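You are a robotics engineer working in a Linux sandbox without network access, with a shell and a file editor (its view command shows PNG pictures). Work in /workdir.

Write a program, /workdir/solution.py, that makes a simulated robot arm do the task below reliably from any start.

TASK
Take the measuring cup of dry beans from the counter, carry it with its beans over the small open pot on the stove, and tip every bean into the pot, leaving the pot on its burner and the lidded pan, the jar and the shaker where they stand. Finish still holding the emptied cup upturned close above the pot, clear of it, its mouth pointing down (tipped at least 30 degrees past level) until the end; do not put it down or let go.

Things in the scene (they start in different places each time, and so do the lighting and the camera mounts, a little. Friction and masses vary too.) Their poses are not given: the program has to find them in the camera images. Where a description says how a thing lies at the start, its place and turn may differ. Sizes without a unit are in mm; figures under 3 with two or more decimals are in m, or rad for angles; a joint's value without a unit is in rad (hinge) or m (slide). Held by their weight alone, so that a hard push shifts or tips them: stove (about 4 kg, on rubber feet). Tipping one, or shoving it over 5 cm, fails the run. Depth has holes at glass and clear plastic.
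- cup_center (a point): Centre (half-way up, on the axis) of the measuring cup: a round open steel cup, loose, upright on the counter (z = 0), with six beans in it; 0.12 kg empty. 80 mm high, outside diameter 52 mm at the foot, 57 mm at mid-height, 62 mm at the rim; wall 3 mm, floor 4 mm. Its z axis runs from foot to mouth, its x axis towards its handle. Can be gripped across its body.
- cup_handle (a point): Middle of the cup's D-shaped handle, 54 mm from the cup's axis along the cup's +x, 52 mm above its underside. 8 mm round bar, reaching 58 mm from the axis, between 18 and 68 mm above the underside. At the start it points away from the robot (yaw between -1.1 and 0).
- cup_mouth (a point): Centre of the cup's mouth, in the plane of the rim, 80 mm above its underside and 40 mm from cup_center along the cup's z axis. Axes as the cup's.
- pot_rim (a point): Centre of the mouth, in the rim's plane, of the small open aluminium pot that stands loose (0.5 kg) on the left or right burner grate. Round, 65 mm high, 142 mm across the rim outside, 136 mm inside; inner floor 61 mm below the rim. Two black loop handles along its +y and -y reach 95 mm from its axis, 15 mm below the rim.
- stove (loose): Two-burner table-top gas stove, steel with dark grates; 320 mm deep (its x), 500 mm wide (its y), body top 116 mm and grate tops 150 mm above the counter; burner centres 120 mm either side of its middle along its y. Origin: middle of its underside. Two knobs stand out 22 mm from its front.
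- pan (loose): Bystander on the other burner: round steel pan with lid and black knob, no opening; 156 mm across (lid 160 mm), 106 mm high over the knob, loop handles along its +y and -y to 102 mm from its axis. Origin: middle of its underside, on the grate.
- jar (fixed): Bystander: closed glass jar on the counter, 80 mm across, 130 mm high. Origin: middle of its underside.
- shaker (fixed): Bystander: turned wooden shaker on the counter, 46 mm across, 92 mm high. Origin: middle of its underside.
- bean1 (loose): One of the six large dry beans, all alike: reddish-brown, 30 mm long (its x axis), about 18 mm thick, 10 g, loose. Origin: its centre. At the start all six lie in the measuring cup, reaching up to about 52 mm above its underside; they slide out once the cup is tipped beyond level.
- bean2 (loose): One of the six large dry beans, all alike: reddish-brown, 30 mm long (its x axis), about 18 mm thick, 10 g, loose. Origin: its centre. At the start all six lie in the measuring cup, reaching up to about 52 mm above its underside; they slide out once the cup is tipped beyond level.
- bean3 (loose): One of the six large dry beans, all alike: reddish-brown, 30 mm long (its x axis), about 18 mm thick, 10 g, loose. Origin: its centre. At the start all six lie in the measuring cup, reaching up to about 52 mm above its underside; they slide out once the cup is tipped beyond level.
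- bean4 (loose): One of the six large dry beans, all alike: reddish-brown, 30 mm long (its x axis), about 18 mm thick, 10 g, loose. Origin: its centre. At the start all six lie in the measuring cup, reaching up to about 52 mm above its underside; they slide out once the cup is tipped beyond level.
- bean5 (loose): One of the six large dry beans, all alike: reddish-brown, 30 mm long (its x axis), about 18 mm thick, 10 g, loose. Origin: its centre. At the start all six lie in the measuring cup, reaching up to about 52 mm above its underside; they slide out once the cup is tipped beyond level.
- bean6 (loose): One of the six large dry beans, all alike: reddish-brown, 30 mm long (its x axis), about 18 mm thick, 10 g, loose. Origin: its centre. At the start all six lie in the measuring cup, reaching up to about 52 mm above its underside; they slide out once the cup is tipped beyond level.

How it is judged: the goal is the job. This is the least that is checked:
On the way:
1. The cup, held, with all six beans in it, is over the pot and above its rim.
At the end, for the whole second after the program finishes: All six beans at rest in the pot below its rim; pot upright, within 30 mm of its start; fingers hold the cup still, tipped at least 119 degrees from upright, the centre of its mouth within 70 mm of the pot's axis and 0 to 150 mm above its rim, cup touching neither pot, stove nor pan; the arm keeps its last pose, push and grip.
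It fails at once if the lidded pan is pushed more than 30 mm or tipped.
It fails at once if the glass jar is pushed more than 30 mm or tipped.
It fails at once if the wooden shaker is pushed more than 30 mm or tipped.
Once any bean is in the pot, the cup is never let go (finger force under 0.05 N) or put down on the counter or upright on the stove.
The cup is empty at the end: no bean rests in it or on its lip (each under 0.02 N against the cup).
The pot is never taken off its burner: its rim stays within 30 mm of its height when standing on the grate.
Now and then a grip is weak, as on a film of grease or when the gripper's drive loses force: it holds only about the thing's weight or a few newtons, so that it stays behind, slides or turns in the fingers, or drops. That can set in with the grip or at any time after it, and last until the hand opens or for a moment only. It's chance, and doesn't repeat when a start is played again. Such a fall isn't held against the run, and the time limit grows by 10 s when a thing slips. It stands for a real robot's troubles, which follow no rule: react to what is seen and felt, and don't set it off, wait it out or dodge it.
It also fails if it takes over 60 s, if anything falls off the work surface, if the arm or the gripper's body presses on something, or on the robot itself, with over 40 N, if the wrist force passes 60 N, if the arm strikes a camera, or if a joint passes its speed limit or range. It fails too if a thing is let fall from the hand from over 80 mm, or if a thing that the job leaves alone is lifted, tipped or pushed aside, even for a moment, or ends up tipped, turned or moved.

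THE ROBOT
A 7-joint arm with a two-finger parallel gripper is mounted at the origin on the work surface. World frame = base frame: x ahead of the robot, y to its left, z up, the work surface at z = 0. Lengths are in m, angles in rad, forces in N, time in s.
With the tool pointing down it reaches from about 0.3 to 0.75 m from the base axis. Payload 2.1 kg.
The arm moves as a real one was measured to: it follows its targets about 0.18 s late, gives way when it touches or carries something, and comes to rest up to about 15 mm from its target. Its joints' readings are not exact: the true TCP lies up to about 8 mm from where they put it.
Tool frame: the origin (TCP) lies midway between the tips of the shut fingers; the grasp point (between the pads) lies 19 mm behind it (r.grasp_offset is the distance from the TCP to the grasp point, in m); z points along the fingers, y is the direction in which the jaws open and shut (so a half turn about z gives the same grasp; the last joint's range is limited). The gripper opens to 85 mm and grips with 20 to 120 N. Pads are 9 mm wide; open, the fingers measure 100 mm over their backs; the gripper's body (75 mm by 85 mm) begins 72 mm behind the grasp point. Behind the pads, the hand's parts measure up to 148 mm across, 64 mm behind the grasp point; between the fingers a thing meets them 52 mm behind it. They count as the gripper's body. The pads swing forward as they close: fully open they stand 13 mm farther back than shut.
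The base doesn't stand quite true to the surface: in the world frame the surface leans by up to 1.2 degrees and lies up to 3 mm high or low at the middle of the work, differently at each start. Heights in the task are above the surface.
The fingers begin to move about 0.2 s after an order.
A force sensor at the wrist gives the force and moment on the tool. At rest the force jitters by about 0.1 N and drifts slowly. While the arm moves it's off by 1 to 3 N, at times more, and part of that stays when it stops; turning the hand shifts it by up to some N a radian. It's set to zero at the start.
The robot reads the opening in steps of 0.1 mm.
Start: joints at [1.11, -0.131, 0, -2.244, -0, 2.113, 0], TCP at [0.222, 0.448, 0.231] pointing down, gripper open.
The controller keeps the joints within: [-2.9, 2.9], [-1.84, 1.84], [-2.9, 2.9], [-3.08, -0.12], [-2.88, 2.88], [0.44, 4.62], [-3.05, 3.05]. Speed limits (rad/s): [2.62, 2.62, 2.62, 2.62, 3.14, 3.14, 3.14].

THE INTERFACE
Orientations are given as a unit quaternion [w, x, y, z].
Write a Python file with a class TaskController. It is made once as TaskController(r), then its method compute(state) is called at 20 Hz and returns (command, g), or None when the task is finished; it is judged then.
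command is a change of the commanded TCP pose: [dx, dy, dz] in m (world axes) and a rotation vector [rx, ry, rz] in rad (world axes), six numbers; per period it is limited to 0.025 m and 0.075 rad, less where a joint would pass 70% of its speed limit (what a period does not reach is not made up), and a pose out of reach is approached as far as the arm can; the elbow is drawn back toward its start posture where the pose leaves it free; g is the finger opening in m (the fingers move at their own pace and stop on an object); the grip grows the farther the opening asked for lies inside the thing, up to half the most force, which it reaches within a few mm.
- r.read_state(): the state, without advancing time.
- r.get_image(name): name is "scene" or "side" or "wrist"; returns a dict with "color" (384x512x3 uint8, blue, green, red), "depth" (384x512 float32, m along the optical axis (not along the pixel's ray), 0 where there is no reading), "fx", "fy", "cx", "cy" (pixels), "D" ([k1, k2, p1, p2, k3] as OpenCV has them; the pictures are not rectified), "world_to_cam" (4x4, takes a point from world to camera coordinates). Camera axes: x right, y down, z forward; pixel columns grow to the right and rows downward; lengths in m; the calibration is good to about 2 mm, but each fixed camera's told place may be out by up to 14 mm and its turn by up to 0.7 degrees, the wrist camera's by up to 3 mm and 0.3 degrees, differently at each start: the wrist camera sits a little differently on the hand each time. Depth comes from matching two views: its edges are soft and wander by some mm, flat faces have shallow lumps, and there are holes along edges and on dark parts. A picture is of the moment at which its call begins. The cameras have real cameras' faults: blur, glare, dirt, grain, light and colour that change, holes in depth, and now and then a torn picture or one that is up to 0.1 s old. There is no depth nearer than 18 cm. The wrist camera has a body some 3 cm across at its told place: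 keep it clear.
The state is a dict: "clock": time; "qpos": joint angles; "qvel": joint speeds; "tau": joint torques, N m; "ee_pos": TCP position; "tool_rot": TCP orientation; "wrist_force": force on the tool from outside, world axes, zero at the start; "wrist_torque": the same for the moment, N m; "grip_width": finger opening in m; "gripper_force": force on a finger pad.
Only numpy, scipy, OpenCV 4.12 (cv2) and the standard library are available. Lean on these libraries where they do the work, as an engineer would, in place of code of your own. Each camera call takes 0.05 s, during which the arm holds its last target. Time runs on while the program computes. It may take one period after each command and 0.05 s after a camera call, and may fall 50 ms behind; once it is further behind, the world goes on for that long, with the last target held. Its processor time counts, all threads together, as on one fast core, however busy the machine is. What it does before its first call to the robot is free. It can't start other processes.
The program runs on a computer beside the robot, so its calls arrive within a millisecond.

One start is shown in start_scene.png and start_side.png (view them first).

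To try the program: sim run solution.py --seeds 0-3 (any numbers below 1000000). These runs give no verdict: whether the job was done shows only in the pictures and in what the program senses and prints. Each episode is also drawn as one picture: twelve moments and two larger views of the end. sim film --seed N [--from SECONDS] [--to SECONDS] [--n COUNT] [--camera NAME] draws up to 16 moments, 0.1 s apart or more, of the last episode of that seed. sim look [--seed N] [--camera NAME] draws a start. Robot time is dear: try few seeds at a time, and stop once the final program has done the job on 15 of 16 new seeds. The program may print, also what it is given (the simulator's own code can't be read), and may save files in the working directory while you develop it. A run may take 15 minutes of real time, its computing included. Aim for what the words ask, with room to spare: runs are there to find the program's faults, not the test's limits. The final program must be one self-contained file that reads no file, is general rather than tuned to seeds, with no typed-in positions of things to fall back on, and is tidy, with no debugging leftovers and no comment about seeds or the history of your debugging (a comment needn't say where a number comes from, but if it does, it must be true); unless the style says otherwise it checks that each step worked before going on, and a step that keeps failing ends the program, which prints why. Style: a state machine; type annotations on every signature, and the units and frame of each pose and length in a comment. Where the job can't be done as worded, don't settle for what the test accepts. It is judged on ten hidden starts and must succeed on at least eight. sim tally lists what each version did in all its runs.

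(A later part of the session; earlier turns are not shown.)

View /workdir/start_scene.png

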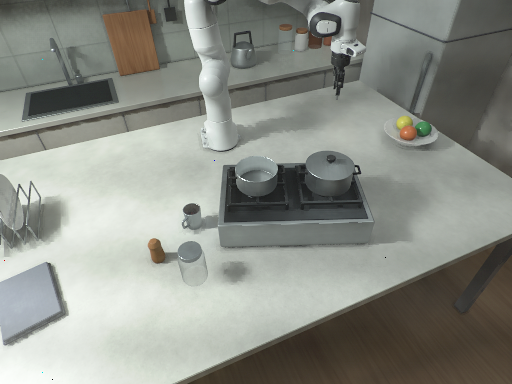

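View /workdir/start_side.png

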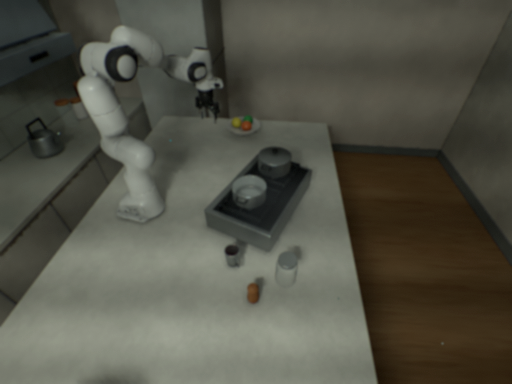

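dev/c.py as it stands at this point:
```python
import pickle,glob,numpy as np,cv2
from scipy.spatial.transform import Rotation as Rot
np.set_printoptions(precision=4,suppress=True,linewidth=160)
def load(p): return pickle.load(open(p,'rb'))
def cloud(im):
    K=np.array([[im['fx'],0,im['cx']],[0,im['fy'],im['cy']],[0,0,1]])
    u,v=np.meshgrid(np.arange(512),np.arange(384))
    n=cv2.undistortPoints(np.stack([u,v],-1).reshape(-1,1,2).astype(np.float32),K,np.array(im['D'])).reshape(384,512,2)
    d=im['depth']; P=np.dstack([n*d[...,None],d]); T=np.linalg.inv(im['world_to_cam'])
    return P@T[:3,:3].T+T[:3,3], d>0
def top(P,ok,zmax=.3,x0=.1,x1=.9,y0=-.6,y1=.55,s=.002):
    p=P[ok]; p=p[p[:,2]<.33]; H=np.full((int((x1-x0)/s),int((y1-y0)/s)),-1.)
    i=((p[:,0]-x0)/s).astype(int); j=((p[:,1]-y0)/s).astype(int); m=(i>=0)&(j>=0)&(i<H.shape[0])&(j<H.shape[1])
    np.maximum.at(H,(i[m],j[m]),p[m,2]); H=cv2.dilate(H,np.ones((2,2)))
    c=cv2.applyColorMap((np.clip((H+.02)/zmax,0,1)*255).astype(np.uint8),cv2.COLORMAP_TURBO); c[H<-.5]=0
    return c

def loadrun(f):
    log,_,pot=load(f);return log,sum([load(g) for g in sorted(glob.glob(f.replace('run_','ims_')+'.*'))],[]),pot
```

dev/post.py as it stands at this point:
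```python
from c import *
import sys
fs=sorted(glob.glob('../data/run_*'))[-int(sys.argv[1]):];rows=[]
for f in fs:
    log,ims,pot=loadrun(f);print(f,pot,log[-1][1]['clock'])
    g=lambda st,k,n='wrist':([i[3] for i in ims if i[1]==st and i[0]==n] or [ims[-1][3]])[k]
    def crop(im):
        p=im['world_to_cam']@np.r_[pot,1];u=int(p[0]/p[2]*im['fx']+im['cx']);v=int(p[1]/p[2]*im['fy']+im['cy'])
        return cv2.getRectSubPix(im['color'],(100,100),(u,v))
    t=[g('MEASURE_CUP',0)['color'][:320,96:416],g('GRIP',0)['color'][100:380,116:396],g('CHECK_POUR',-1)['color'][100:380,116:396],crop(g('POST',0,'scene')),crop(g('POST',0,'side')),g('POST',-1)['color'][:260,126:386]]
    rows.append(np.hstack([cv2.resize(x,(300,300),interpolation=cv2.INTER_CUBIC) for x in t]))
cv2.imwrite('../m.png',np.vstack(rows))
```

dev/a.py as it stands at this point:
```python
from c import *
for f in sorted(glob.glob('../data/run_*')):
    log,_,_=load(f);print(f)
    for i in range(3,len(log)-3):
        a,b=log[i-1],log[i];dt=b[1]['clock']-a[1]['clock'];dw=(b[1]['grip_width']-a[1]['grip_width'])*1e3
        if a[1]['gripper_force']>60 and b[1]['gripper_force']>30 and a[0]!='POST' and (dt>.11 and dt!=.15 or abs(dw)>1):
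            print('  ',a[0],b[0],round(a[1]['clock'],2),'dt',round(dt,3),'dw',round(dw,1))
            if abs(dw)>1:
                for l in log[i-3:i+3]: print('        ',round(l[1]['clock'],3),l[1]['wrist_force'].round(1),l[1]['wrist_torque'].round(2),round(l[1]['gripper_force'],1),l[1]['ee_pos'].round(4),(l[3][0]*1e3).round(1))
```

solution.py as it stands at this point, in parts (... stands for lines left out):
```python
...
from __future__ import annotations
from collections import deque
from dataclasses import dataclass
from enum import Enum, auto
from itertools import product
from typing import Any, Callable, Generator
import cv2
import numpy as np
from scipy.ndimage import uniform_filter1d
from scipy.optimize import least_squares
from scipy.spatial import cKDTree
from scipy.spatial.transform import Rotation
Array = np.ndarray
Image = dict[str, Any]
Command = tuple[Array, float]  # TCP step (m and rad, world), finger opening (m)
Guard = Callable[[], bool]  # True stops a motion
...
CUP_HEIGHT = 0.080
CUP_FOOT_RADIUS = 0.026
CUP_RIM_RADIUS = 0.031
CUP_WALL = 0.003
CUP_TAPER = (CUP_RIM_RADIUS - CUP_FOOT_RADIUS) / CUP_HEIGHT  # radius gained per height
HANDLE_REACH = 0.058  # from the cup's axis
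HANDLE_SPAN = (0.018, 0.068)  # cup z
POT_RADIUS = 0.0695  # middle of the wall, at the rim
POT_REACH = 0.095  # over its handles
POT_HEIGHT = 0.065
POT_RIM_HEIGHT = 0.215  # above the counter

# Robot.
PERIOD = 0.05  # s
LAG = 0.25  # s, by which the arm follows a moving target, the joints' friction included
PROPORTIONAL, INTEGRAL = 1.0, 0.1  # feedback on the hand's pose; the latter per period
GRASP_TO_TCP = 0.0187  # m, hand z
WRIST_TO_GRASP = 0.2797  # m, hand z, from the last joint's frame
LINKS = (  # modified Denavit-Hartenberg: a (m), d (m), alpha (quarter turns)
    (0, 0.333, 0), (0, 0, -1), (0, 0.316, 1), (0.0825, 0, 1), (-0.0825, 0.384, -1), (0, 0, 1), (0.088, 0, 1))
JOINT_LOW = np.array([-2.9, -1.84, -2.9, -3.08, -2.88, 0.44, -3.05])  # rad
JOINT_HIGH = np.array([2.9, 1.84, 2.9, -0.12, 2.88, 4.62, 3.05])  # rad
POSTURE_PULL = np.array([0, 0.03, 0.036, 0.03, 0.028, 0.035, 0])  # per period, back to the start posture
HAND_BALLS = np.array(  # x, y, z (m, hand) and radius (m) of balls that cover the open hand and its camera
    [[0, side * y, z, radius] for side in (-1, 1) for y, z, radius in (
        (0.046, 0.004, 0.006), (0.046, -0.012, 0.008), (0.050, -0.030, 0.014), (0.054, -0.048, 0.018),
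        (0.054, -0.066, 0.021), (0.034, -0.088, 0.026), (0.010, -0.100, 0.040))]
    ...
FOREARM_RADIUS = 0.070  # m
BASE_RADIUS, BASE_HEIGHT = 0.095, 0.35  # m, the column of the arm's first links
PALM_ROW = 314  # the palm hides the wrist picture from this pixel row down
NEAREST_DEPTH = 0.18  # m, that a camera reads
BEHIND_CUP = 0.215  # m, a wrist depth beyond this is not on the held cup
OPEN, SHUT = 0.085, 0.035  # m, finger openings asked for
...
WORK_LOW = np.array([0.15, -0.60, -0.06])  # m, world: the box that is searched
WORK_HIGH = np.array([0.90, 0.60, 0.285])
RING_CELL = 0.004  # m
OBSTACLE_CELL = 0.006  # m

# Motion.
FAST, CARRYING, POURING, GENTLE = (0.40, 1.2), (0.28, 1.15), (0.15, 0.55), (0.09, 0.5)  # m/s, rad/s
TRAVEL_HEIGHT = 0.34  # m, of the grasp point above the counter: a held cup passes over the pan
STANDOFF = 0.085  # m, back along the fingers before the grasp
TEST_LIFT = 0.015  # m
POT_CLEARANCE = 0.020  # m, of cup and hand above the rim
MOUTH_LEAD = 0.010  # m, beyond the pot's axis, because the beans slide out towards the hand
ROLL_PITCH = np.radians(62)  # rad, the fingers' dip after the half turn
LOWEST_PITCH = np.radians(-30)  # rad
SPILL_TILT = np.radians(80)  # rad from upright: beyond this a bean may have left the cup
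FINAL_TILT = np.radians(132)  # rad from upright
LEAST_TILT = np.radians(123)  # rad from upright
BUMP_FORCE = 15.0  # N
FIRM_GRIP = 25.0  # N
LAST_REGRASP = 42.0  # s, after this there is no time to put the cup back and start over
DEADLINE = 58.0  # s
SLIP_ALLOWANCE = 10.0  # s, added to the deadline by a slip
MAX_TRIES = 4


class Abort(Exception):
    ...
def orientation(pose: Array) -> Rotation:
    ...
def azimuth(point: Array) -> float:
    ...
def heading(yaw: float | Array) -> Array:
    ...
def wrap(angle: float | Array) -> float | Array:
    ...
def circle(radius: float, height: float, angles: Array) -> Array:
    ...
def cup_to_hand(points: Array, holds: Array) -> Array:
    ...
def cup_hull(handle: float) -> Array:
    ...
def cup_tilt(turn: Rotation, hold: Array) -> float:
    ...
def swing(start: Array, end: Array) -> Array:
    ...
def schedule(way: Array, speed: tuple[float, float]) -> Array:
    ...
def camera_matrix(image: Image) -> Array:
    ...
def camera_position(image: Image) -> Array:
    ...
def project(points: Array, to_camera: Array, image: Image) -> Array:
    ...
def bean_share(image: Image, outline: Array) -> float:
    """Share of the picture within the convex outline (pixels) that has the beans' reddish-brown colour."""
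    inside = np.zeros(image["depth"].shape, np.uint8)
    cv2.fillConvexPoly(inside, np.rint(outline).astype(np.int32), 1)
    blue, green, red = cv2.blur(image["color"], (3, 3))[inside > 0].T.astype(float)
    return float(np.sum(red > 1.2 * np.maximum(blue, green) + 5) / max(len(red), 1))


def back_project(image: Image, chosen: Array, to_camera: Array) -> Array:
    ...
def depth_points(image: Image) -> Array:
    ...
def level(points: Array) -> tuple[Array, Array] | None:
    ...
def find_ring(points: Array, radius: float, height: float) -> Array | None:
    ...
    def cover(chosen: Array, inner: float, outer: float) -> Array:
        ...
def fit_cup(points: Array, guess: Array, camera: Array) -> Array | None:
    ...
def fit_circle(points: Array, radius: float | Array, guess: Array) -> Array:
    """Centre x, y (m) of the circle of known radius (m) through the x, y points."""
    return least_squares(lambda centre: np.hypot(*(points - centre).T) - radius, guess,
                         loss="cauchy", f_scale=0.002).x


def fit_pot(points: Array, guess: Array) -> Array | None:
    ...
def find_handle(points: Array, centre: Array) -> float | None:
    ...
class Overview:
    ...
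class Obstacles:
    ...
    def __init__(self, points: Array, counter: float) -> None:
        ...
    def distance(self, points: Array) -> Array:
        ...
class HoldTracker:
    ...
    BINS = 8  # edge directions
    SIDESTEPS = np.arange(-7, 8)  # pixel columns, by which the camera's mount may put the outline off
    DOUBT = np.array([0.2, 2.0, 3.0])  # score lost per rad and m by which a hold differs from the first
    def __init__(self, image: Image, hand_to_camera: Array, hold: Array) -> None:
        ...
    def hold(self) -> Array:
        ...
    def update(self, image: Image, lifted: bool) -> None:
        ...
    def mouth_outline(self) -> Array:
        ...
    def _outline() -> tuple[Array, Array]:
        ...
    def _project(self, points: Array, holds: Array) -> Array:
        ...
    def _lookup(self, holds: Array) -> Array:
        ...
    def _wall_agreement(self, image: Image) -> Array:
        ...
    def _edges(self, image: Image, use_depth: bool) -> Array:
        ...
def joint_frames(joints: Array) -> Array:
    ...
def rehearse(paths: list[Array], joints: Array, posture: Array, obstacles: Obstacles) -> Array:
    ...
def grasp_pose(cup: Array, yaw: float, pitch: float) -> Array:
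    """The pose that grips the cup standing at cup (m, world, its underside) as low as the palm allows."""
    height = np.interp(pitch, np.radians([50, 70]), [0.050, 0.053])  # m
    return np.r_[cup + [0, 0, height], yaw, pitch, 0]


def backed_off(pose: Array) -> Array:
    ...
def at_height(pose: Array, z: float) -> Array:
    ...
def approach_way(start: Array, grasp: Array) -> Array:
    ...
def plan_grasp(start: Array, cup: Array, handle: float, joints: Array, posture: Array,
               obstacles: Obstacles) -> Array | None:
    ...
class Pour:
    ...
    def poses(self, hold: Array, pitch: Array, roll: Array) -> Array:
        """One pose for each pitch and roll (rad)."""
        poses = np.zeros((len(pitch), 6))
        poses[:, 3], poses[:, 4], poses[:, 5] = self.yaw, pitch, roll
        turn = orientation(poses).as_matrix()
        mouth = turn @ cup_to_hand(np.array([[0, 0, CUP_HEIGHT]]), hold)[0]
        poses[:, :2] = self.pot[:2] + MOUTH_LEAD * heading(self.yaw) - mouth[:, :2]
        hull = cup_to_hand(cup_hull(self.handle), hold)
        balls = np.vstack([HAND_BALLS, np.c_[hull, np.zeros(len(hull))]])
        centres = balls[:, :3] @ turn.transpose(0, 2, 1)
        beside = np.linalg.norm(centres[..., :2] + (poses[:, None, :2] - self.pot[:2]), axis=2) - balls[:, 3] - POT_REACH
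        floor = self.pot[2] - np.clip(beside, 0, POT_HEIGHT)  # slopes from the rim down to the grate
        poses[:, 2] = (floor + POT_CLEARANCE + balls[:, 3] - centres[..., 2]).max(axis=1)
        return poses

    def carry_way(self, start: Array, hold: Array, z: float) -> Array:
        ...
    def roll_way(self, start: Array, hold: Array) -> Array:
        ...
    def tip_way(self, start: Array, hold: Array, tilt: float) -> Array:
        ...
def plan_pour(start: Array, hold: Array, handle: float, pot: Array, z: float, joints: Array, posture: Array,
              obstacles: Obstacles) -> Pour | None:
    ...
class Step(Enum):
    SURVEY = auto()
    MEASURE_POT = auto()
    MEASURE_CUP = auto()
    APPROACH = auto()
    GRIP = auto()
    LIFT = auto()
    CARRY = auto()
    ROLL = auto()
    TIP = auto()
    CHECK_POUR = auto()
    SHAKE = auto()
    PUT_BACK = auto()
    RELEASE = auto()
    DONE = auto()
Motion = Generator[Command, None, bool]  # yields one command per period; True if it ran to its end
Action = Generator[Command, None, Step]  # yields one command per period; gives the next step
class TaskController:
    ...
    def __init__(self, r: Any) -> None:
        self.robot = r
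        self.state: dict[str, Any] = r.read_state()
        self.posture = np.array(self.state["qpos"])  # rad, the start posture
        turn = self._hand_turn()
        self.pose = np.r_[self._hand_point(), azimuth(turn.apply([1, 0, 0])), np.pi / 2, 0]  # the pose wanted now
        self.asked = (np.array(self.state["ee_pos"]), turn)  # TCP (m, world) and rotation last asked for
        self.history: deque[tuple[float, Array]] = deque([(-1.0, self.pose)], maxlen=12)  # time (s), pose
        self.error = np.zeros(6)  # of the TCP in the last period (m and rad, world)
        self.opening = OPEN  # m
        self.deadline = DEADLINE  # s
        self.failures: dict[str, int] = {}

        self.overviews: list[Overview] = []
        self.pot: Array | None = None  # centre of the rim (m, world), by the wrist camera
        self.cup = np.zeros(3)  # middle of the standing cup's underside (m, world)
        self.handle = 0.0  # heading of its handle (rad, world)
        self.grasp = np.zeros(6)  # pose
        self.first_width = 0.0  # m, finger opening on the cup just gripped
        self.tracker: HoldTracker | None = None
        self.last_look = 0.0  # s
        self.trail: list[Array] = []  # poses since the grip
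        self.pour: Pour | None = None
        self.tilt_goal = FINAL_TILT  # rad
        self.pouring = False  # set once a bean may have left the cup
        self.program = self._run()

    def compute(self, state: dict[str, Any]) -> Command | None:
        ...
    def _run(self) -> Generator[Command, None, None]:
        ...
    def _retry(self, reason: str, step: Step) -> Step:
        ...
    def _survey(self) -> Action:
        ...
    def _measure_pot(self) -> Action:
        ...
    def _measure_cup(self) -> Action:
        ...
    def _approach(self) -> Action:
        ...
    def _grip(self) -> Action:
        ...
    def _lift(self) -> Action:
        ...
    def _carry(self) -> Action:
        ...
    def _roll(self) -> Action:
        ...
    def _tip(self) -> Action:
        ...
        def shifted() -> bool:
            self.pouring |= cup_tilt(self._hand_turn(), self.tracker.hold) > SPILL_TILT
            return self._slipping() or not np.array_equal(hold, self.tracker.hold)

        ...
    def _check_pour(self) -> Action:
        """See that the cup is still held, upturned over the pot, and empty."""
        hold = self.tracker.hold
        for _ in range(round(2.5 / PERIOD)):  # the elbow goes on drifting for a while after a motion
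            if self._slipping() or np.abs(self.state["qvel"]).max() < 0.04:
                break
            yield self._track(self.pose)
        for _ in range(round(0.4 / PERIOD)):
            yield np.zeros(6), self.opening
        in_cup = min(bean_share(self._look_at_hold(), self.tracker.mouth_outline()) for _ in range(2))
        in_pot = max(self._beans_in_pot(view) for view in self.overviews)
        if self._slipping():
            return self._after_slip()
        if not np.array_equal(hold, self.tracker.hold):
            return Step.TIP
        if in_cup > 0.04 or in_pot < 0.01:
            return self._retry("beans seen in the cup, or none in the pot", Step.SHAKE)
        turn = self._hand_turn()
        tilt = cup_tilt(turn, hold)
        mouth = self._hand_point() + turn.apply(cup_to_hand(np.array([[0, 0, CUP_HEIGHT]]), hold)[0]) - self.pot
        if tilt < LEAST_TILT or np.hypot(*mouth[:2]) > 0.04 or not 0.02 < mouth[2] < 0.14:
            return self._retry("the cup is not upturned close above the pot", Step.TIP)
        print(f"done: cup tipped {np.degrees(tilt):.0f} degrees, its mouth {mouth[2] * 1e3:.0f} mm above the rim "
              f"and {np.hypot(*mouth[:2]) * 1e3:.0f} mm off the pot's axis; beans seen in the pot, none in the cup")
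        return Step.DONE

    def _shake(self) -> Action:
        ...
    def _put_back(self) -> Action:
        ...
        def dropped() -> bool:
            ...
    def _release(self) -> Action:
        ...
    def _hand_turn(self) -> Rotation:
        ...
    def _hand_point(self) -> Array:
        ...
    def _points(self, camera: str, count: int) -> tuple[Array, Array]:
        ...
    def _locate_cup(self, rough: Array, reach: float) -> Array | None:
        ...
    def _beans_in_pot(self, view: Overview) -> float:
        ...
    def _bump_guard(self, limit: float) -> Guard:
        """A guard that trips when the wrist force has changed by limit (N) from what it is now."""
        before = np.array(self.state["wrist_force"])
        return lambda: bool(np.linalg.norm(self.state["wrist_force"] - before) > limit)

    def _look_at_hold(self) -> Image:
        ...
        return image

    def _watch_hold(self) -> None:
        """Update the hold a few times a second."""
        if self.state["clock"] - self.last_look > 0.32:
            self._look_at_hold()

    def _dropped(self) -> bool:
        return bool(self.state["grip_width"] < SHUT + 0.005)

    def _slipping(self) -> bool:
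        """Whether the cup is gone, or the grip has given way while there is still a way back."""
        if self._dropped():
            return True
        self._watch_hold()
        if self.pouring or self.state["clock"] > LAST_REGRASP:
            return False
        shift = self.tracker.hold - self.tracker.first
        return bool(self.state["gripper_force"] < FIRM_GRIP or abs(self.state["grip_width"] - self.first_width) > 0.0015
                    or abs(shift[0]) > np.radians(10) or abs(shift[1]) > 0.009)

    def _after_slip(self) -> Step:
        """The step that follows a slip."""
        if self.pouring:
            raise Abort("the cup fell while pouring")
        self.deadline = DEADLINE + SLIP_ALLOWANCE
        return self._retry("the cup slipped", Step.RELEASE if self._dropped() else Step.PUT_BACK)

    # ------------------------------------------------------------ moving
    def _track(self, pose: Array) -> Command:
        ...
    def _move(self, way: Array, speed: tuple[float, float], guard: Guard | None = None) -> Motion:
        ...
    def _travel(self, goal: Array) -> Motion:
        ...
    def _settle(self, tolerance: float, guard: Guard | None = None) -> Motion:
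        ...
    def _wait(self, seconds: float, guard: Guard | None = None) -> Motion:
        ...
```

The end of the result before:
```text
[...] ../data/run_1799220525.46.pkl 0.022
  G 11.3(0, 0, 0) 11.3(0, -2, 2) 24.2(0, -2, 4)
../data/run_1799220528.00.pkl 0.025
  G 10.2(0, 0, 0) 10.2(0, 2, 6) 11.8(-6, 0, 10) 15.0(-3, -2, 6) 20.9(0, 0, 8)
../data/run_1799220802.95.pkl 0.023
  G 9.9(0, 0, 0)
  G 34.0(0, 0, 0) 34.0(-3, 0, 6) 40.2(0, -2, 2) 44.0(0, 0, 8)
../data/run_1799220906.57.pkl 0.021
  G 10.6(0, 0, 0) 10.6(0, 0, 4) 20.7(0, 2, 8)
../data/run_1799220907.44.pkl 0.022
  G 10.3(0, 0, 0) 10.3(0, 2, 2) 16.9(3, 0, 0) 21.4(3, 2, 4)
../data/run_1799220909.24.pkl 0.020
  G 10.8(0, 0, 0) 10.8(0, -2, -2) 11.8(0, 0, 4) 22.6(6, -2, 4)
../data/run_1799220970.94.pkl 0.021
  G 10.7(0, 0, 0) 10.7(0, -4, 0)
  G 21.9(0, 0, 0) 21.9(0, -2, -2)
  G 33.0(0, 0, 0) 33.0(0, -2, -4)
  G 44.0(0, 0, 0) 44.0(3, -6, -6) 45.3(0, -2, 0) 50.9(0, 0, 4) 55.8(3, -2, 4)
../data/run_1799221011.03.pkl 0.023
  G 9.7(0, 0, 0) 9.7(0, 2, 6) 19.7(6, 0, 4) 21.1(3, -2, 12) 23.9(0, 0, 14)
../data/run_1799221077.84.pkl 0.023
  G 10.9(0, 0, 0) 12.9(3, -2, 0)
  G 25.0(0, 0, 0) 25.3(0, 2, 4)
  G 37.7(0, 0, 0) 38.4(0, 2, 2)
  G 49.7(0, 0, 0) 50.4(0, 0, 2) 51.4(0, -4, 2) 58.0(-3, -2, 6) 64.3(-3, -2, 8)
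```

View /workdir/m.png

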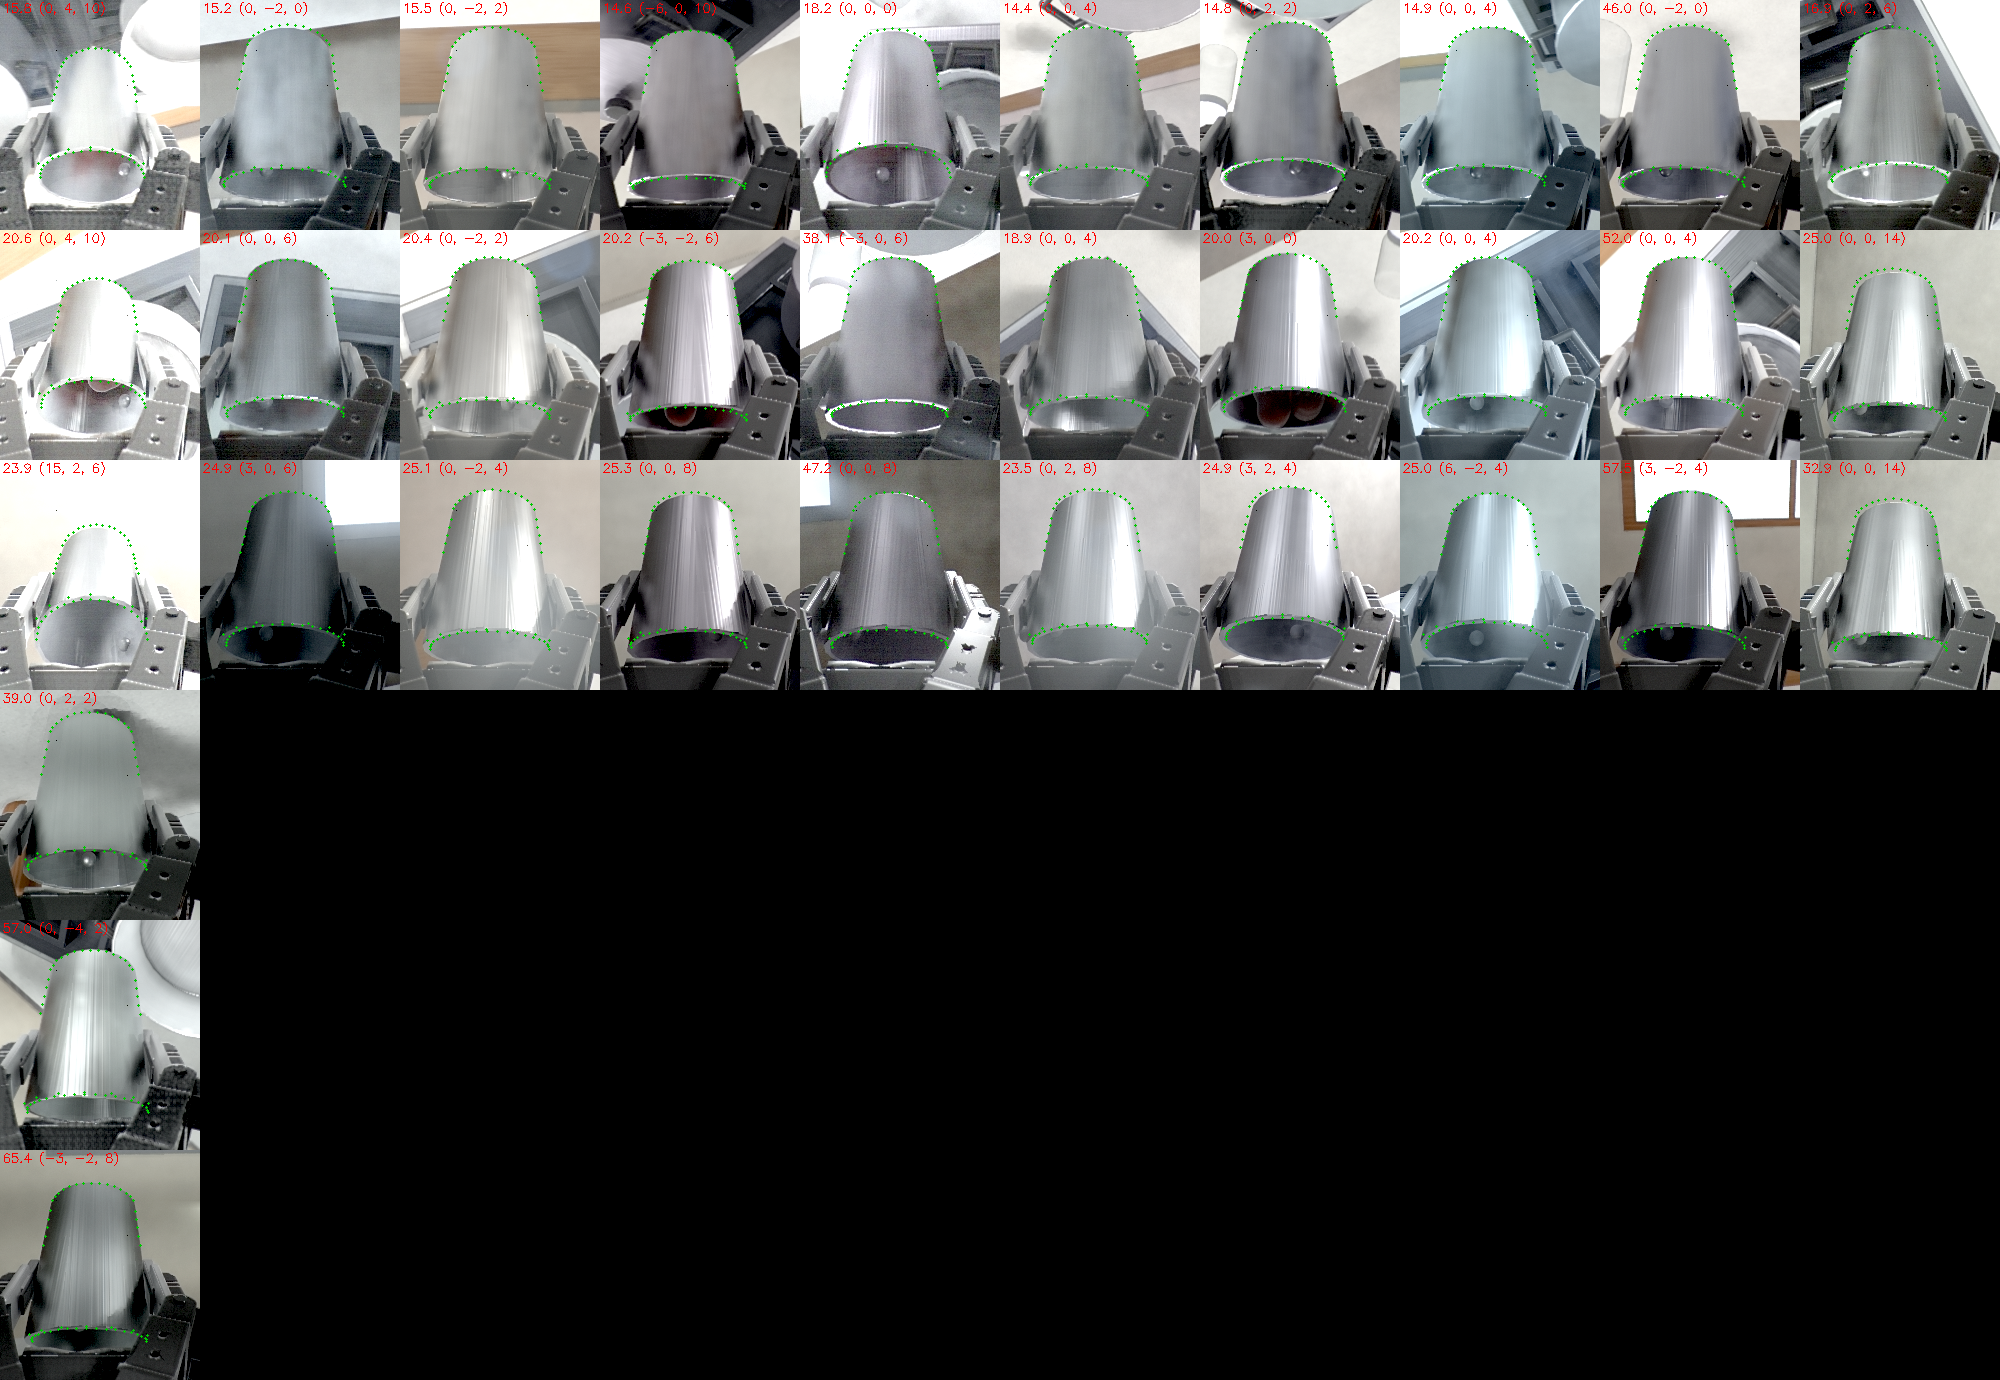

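```bash
cd /workdir; python3 - <<'E'
s=open('solution.py').read()
def rep(a,b):
    global s
    assert s.count(a)==1,(a,s.count(a)); s=s.replace(a,b)
rep("FINAL_TILT = np.radians(132)","FINAL_TILT = np.radians(135)")
rep("LEAST_TILT = np.radians(123)","LEAST_TILT = np.radians(127)")
rep("LAST_REGRASP = 42.0  # s, after this there is no time to put the cup back and start over","LAST_REGRASP = 34.0  # s, after this a cup that has shifted but is firmly held is poured as it sits")
rep("""        if self.pouring or self.state["clock"] > LAST_REGRASP:
            return False
        shift = self.tracker.hold - self.tracker.first
        return bool(self.state["gripper_force"] < FIRM_GRIP or abs(self.state["grip_width"] - self.first_width) > 0.0015
                    or abs(shift[0]) > np.radians(10) or abs(shift[1]) > 0.009)""","""        if self.pouring:
            return False
        turned, slid, _ = self.tracker.hold - self.tracker.first  # rad, m
        widened = self.state["grip_width"] - self.first_width  # m, grows as the tapered cup slides down
        shifted = abs(turned) > np.radians(14) or slid > 0.009 or not -0.005 < widened < 0.0015
        return bool(self.state["gripper_force"] < FIRM_GRIP or (shifted and self.state["clock"] < LAST_REGRASP))""")
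rep("return self._slipping() or not np.array_equal(hold, self.tracker.hold)","return self._slipping() or self._shifted_from(hold)")
rep("if not np.array_equal(hold, self.tracker.hold):","if self._shifted_from(hold):")
rep("""        turn = self._hand_turn()
        tilt = cup_tilt(turn, hold)""","""        turn, hold = self._hand_turn(), self.tracker.hold
        tilt = cup_tilt(turn, hold)""")
rep('''    def _dropped(self) -> bool:
''','''    def _shifted_from(self, hold: Array) -> bool:
        """Whether poses made for hold no longer suit the present one."""
        change = self.tracker.hold - hold
        return bool(abs(change[0]) > np.radians(5) or np.hypot(*change[1:]) > 0.009)

    def _dropped(self) -> bool:
        """Whether the fingers have closed on nothing."""
''')
rep("""        floor = self.pot[2] - np.clip(beside, 0, POT_HEIGHT)  # slopes from the rim down to the grate
""","""        floor = self.pot[2] - np.interp(beside, *POT_SURROUNDS)
""")
rep("POT_HEIGHT = 0.065\n","POT_SURROUNDS = ((0, 0.065, 0.115, 0.2), (0, 0.065, 0.065, 0.15))  # beyond that reach: free depth under the rim\n")
rep("""    return np.r_[cup + [0, 0, height], yaw, pitch, 0]""","""    return np.r_[cup[:2] + GRASP_DEPTH * heading(yaw), cup[2] + height, yaw, pitch, 0]""")
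rep("TEST_LIFT =","GRASP_DEPTH = 0.002  # m, of the grasp point beyond the cup's axis\nTEST_LIFT =")
rep("""    return least_squares(lambda centre: np.hypot(*(points - centre).T) - radius, guess,
                         loss="cauchy", f_scale=0.002).x""","""    def residuals(centre: Array) -> Array:
        return np.hypot(*(points - centre).T) - radius

    return least_squares(residuals, guess, loss="cauchy", f_scale=0.002).x""")
rep("""        return lambda: bool(np.linalg.norm(self.state["wrist_force"] - before) > limit)""","""
        def bumped() -> bool:
            return bool(np.linalg.norm(self.state["wrist_force"] - before) > limit)

        return bumped""")
rep("red > 1.2 * np.maximum(blue, green) + 5","red > 1.18 * np.maximum(blue, green) + 4")
rep("in_pot < 0.01","in_pot < 0.008")
open('solution.py','w').write(s)
E
cd dev; cat > a.py <<'E'
import sys; sys.path.insert(0,'..')
from c import *
import solution as S
for f in sorted(glob.glob('../data/run_*')):
    log,ims,pot=loadrun(f);o=[]
    for n in('scene','side'):
        I=[i[3] for i in ims if i[0]==n];p,pl=S.level(S.depth_points(I[0]));c=S.find_ring(np.vstack([p,S.level(S.depth_points(I[1]))[0]]),.0695,.215)
        rim=np.c_[c+.0695*S.heading(np.linspace(0,6.28,24)),np.full(24,pl@np.r_[c,1]+.215)]
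        o+=[round(S.bean_share(im,S.project(rim,im['world_to_cam'],im)),3) for im in(I[0],I[-1])]
    print(o)
E
python3 a.py; OMP_NUM_THREADS=1 python3 mc.py 1 150 > mc.txt; grep -c . mc.txt; grep NO mc.txt; grep -E "p (6|7)[0-9] " mc.txt; cd ..; mv data/run_* data/ims_* data/old/; cat solution.py dev/tail.py > dev/d.py; sim run dev/d.py --seeds 10-15 | grep -Ev "SURVEY $|MEASURE_POT|drawn"; cd dev; python3 post.py 6
```

View /workdir/m.png

```text
[0.0, 0.029, 0.0, 0.003]
[0.0, 0.075, 0.0, 0.089]
[0.0, 0.117, 0.0, 0.08]
[0.0, 0.192, 0.0, 0.118]
[0.0, 0.108, 0.0, 0.11]
[0.0, 0.101, 0.0, 0.12]
[0.0, 0.129, 0.0, 0.037]
[0.0, 0.071, 0.0, 0.026]
[0.0, 0.091, 0.0, 0.023]
[0.0, 0.028, 0.0, 0.0]
150
cup r0.63 gap 0.090 off 30 d -5 p 70 m 0.72 cl 0.030 q5 -0.0 t 0.09 0.09 | pot r0.58 side -1 d 35 m 0.53 T 8.8 [0.084 0.082 0.076 0.145]
cup r0.57 gap 0.089 off 6 d -31 p 70 m 0.62 cl 0.023 q5 -0.6 t 0.08 0.09 | pot r0.56 side 1 d -50 m 0.64 T 9.6 [0.086 0.086 0.08  0.145]
cup r0.49 gap 0.186 off -42 d -51 p 60 m 0.42 cl 0.042 q5 -1.3 t 0.07 0.10 | pot r0.55 side -1 d -50 m 0.48 T 8.6 [0.079 0.074 0.071 0.115]
cup r0.52 gap 0.169 off -18 d -31 p 60 m 0.39 cl 0.025 q5 -1.6 t 0.08 0.10 | pot r0.56 side 1 d -50 m 0.49 T 9.5 [0.086 0.083 0.08  0.115]
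cup r0.48 gap 0.140 off -42 d -53 p 60 m 0.41 cl 0.029 q5 -1.3 t 0.06 0.10 | pot r0.59 side 1 d -50 m 0.46 T 9.5 [0.079 0.074 0.071 0.115]
cup r0.48 gap 0.150 off -18 d -32 p 70 m 0.35 cl 0.043 q5 -1.0 t 0.06 0.09 | pot r0.56 side -1 d -50 m 0.41 T 8.9 [0.086 0.085 0.079 0.145]
cup r0.65 gap 0.069 off 150 d 140 p 72 m 0.47 cl 0.042 q5 0.1 t 0.08 0.10 | pot r0.62 side -1 d 50 m 0.47 T 8.9 [0.076 0.062 0.056 0.156]
cup r0.55 gap 0.155 off -6 d -29 p 60 m 0.46 cl 0.042 q5 -1.6 t 0.08 0.08 | pot r0.48 side -1 d -50 m 0.42 T 8.6 [0.087 0.083 0.08  0.115]
cup r0.46 gap 0.088 off -18 d -32 p 70 m 0.28 cl 0.023 q5 -1.1 t 0.06 0.09 | pot r0.54 side 1 d -50 m 0.35 T 9.6 [0.086 0.085 0.079 0.145]
cup r0.52 gap 0.072 off 42 d 12 p 70 m 0.37 cl 0.025 q5 0.8 t 0.06 0.09 | pot r0.66 side -1 d -35 m 0.46 T 8.8 [0.079 0.077 0.071 0.145]
cup r0.50 gap 0.157 off -6 d -34 p 70 m 0.41 cl 0.043 q5 -1.0 t 0.08 0.10 | pot r0.61 side 1 d -50 m 0.47 T 9.8 [0.086 0.086 0.08  0.145]
cup r0.51 gap 0.165 off -18 d -31 p 60 m 0.35 cl 0.042 q5 -1.7 t 0.05 0.08 | pot r0.59 side -1 d -35 m 0.45 T 8.7 [0.086 0.083 0.08  0.115]
cup r0.49 gap 0.156 off 6 d -36 p 60 m 0.32 cl 0.035 q5 -1.6 t 0.07 0.10 | pot r0.65 side 1 d -50 m 0.42 T 9.4 [0.087 0.083 0.08  0.115]
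cup r0.45 gap 0.100 off -42 d -53 p 70 m 0.35 cl 0.037 q5 -1.0 t 0.06 0.10 | pot r0.64 side 1 d -50 m 0.38 T 9.7 [0.079 0.077 0.071 0.145]
seed 10: ran (28.48 s, 0.28 s of it while the program computed)
  peaks (forces smoothed over 0.04 s; joint_speed as a share of its limit): {'wrist_N': 7.54, 'joint_speed': 0.67}
  printed:
    5.0 MEASURE_CUP [ 0.566 -0.202 -0.002] handle -0.58 off 42 p 50
    10.0 APPROACH [ 0.571 -0.19  -0.001] q [ 0.026  0.404 -0.368 -2.26   1.941  2.698 -2.258]
    10.7 GRIP [ 0.872  0.05  -0.003] w 57.2 f 65 sh [0. 0. 0.] side 0
    11.7 LIFT  w 57.2 f 65 sh [ 0. -2.  2.] side -4
    15.6 CARRY  w 57.2 f 65 sh [ 0. -2.  2.] side -4
    19.3 ROLL  w 57.2 f 65 sh [0. 0. 4.] side -4
    22.2 TIP  w 57.0 f 63 sh [ 6. -6.  0.] side -4 q [ 0.74   0.285 -0.033 -2.173 -2.188  1.994 -0.533]
    23.8 TIP  w 57.0 f 63 sh [ 6. -6.  0.] side -4 q [ 0.885  0.335 -0.171 -2.174 -2.261  1.835 -0.447]
    done: cup tipped 135 degrees, its mouth 81 mm above the rim and 9 mm off the pot's axis; beans seen in the pot, none in the cup
    24.6 CHECK_POUR  w 57.0 f 63 sh [ 6. -6.  0.] side -4
    pot share [0.117, 0.088]
    /workdir/data/run_1799221352.88.pkl
seed 11: ran (29.46 s, 0.36 s of it while the program computed)
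  peaks (forces smoothed over 0.04 s; joint_speed as a share of its limit): {'wrist_N': 7.7, 'joint_speed': 0.68}
  printed:
    4.8 MEASURE_CUP [ 0.398 -0.385 -0.002] handle -0.84 off 42 p 50
    9.1 APPROACH [ 0.405 -0.377 -0.   ] q [ 1.087 -0.768 -1.975 -2.56   0.471  3.346 -1.541]
    9.8 GRIP [ 0.867  0.052 -0.003] w 57.3 f 64 sh [0. 0. 0.] side 0
    10.8 LIFT  w 57.3 f 64 sh [-3.  4. 12.] side 0
    13.9 CARRY  w 57.3 f 64 sh [ 3. -2.  4.] side 0
    17.7 ROLL  w 57.3 f 64 sh [ 3. -2.  4.] side 0
    20.2 TIP  w 57.2 f 63 sh [ 9.001 -4.     2.   ] side 0 q [-0.148 -0.071 -0.424 -2.603  1.719  1.81   0.596]
    22.1 TIP  w 57.2 f 63 sh [ 9.001 -4.     2.   ] side 0 q [-0.411  0.082 -0.228 -2.602  1.866  1.418  0.462]
    done: cup tipped 135 degrees, its mouth 90 mm above the rim and 11 mm off the pot's axis; beans seen in the pot, none in the cup
    25.5 CHECK_POUR  w 57.2 f 63 sh [ 9.001 -4.     2.   ] side 0
    pot share [0.117, 0.119]
    /workdir/data/run_1799221349.91.pkl
seed 12: ran (30.67 s, 0.23 s of it while the program computed)
  peaks (forces smoothed over 0.04 s; joint_speed as a share of its limit): {'wrist_N': 6.56, 'joint_speed': 0.67}
  printed:
    5.2 MEASURE_CUP [ 0.544 -0.328  0.006] handle -0.31 off 6 p 50
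    10.1 APPROACH [ 0.551 -0.319  0.005] q [-0.162  0.465 -0.331 -2.143  2.044  2.837 -2.163]
    10.8 GRIP [ 0.872  0.051 -0.004] w 56.6 f 67 sh [0. 0. 0.] side 0
    11.8 LIFT  w 56.6 f 67 sh [ 3. -2.  0.] side -2
    16.7 CARRY  w 56.6 f 67 sh [ 3. -2.  0.] side -2
    20.4 ROLL  w 56.6 f 67 sh [ 3. -2.  0.] side -2
    22.6 TIP  w 56.6 f 63 sh [ 0.  4. 10.] side -2 q [ 0.892  0.202  0.051 -2.132 -1.69   2.052 -0.84 ]
    23.7 TIP  w 56.4 f 63 sh [ 9.001 -4.     2.   ] side -2 q [ 1.064  0.323 -0.033 -2.176 -1.875  1.737 -0.608]
    25.4 TIP  w 56.4 f 63 sh [ 9.001 -4.     2.   ] side -2 q [ 1.248  0.38  -0.234 -2.154 -1.955  1.626 -0.549]
    done: cup tipped 135 degrees, its mouth 91 mm above the rim and 10 mm off the pot's axis; beans seen in the pot, none in the cup
    26.8 CHECK_POUR  w 56.4 f 63 sh [ 9.001 -4.     2.   ] side -2
    pot share [0.049, 0.0]
    /workdir/data/run_1799221351.01.pkl
seed 13: ran (28.62 s, 0.12 s of it while the program computed)
  peaks (forces smoothed over 0.04 s; joint_speed as a share of its limit): {'wrist_N': 5.66, 'joint_speed': 0.64}
  printed:
    4.8 MEASURE_CUP [ 0.468 -0.239  0.002] handle -0.73 off -18 p 50
    9.9 APPROACH [ 0.475 -0.231  0.002] q [-0.615  0.244  0.224 -2.466 -1.893  2.673  2.426]
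    10.6 GRIP [ 0.871  0.049 -0.003] w 56.1 f 65 sh [0. 0. 0.] side 0
    11.5 LIFT  w 56.1 f 65 sh [0. 0. 2.] side 1
    15.5 CARRY  w 56.1 f 65 sh [0. 0. 2.] side 1
    19.2 ROLL  w 56.1 f 65 sh [0. 2. 4.] side 1
    22.0 TIP  w 56.1 f 63 sh [6. 0. 4.] side 1 q [ 0.769  0.267  0.026 -2.198 -1.857  1.784 -0.648]
    23.6 TIP  w 56.1 f 63 sh [6. 0. 4.] side 1 q [ 0.955  0.325 -0.147 -2.198 -1.935  1.633 -0.569]
    done: cup tipped 135 degrees, its mouth 82 mm above the rim and 10 mm off the pot's axis; beans seen in the pot, none in the cup
    24.8 CHECK_POUR  w 56.1 f 63 sh [6. 0. 4.] side 1
    pot share [0.115, 0.064]
    /workdir/data/run_1799221352.31.pkl
seed 14: ran (29.67 s, 0.07 s of it while the program computed)
  peaks (forces smoothed over 0.04 s; joint_speed as a share of its limit): {'wrist_N': 5.08, 'joint_speed': 0.64}
  printed:
    5.1 MEASURE_CUP [ 0.42  -0.422  0.002] handle -0.84 off -18 p 50
    9.9 APPROACH [ 0.428 -0.416  0.002] q [-0.942  0.372  0.158 -2.254 -2.073  2.832  2.336]
    10.6 GRIP [ 0.871  0.051 -0.004] w 57.1 f 64 sh [0. 0. 0.] side 0
    11.5 LIFT  w 57.1 f 64 sh [ 3. -2.  0.] side 0
    15.3 CARRY  w 57.1 f 64 sh [ 3. -2.  0.] side 0
    19.0 ROLL  w 57.1 f 64 sh [ 3. -2.  0.] side 0
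    21.7 TIP  w 56.9 f 63 sh [ 0.  6. 12.] side 0 q [ 0.105  0.051  0.206 -2.47  -2.149  1.972 -0.517]
    23.1 TIP  w 56.9 f 63 sh [6. 0. 8.] side 0 q [ 0.239  0.094  0.135 -2.517 -2.188  1.787 -0.438]
    24.7 TIP  w 56.9 f 63 sh [6. 0. 8.] side 0 q [ 0.345  0.109  0.027 -2.51  -2.217  1.688 -0.418]
    done: cup tipped 135 degrees, its mouth 81 mm above the rim and 9 mm off the pot's axis; beans seen in the pot, none in the cup
    25.8 CHECK_POUR  w 56.9 f 63 sh [6. 0. 8.] side 0
    pot share [0.115, 0.042]
    /workdir/data/run_1799221431.92.pkl
seed 15: ran (26.04 s, 0.19 s of it while the program computed)
  peaks (forces smoothed over 0.04 s; joint_speed as a share of its limit): {'wrist_N': 6.81, 'joint_speed': 0.68}
  printed:
    4.5 MEASURE_CUP [ 0.47  -0.279 -0.005] handle -0.68 off 54 p 50
    8.7 APPROACH [ 0.475 -0.271 -0.005] q [ 1.299 -0.75  -1.987 -2.525  0.521  3.202 -1.715]
    9.4 GRIP [ 0.868  0.052 -0.003] w 56.0 f 64 sh [0. 0. 0.] side 0
    10.4 LIFT  w 56.0 f 64 sh [ 3. -4.  0.] side -6
    13.4 CARRY  w 56.0 f 64 sh [ 3. -4.  0.] side -6
    17.1 ROLL  w 56.0 f 64 sh [0. 0. 6.] side -6
    20.9 TIP  w 55.9 f 63 sh [0. 0. 6.] side -6 q [-0.13   0.003 -0.249 -2.623  2.154  1.779  0.426]
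    done: cup tipped 135 degrees, its mouth 62 mm above the rim and 10 mm off the pot's axis; beans seen in the pot, none in the cup
    22.3 CHECK_POUR  w 55.9 f 63 sh [0. 0. 6.] side -6
    pot share [0.012, 0.0]
    /workdir/data/run_1799221424.75.pkl
6 run
../data/run_1799221349.91.pkl [ 0.5    -0.0669  0.2133] 27.9417
../data/run_1799221351.01.pkl [0.507  0.4091 0.2158] 29.275
../data/run_1799221352.31.pkl [0.5766 0.2804 0.2197] 27.2167
../data/run_1799221352.88.pkl [0.6128 0.3219 0.219 ] 27.0833
../data/run_1799221424.75.pkl [ 0.5552 -0.0153  0.2153] 24.6417
../data/run_1799221431.92.pkl [0.5958 0.0271 0.2174] 28.275
```

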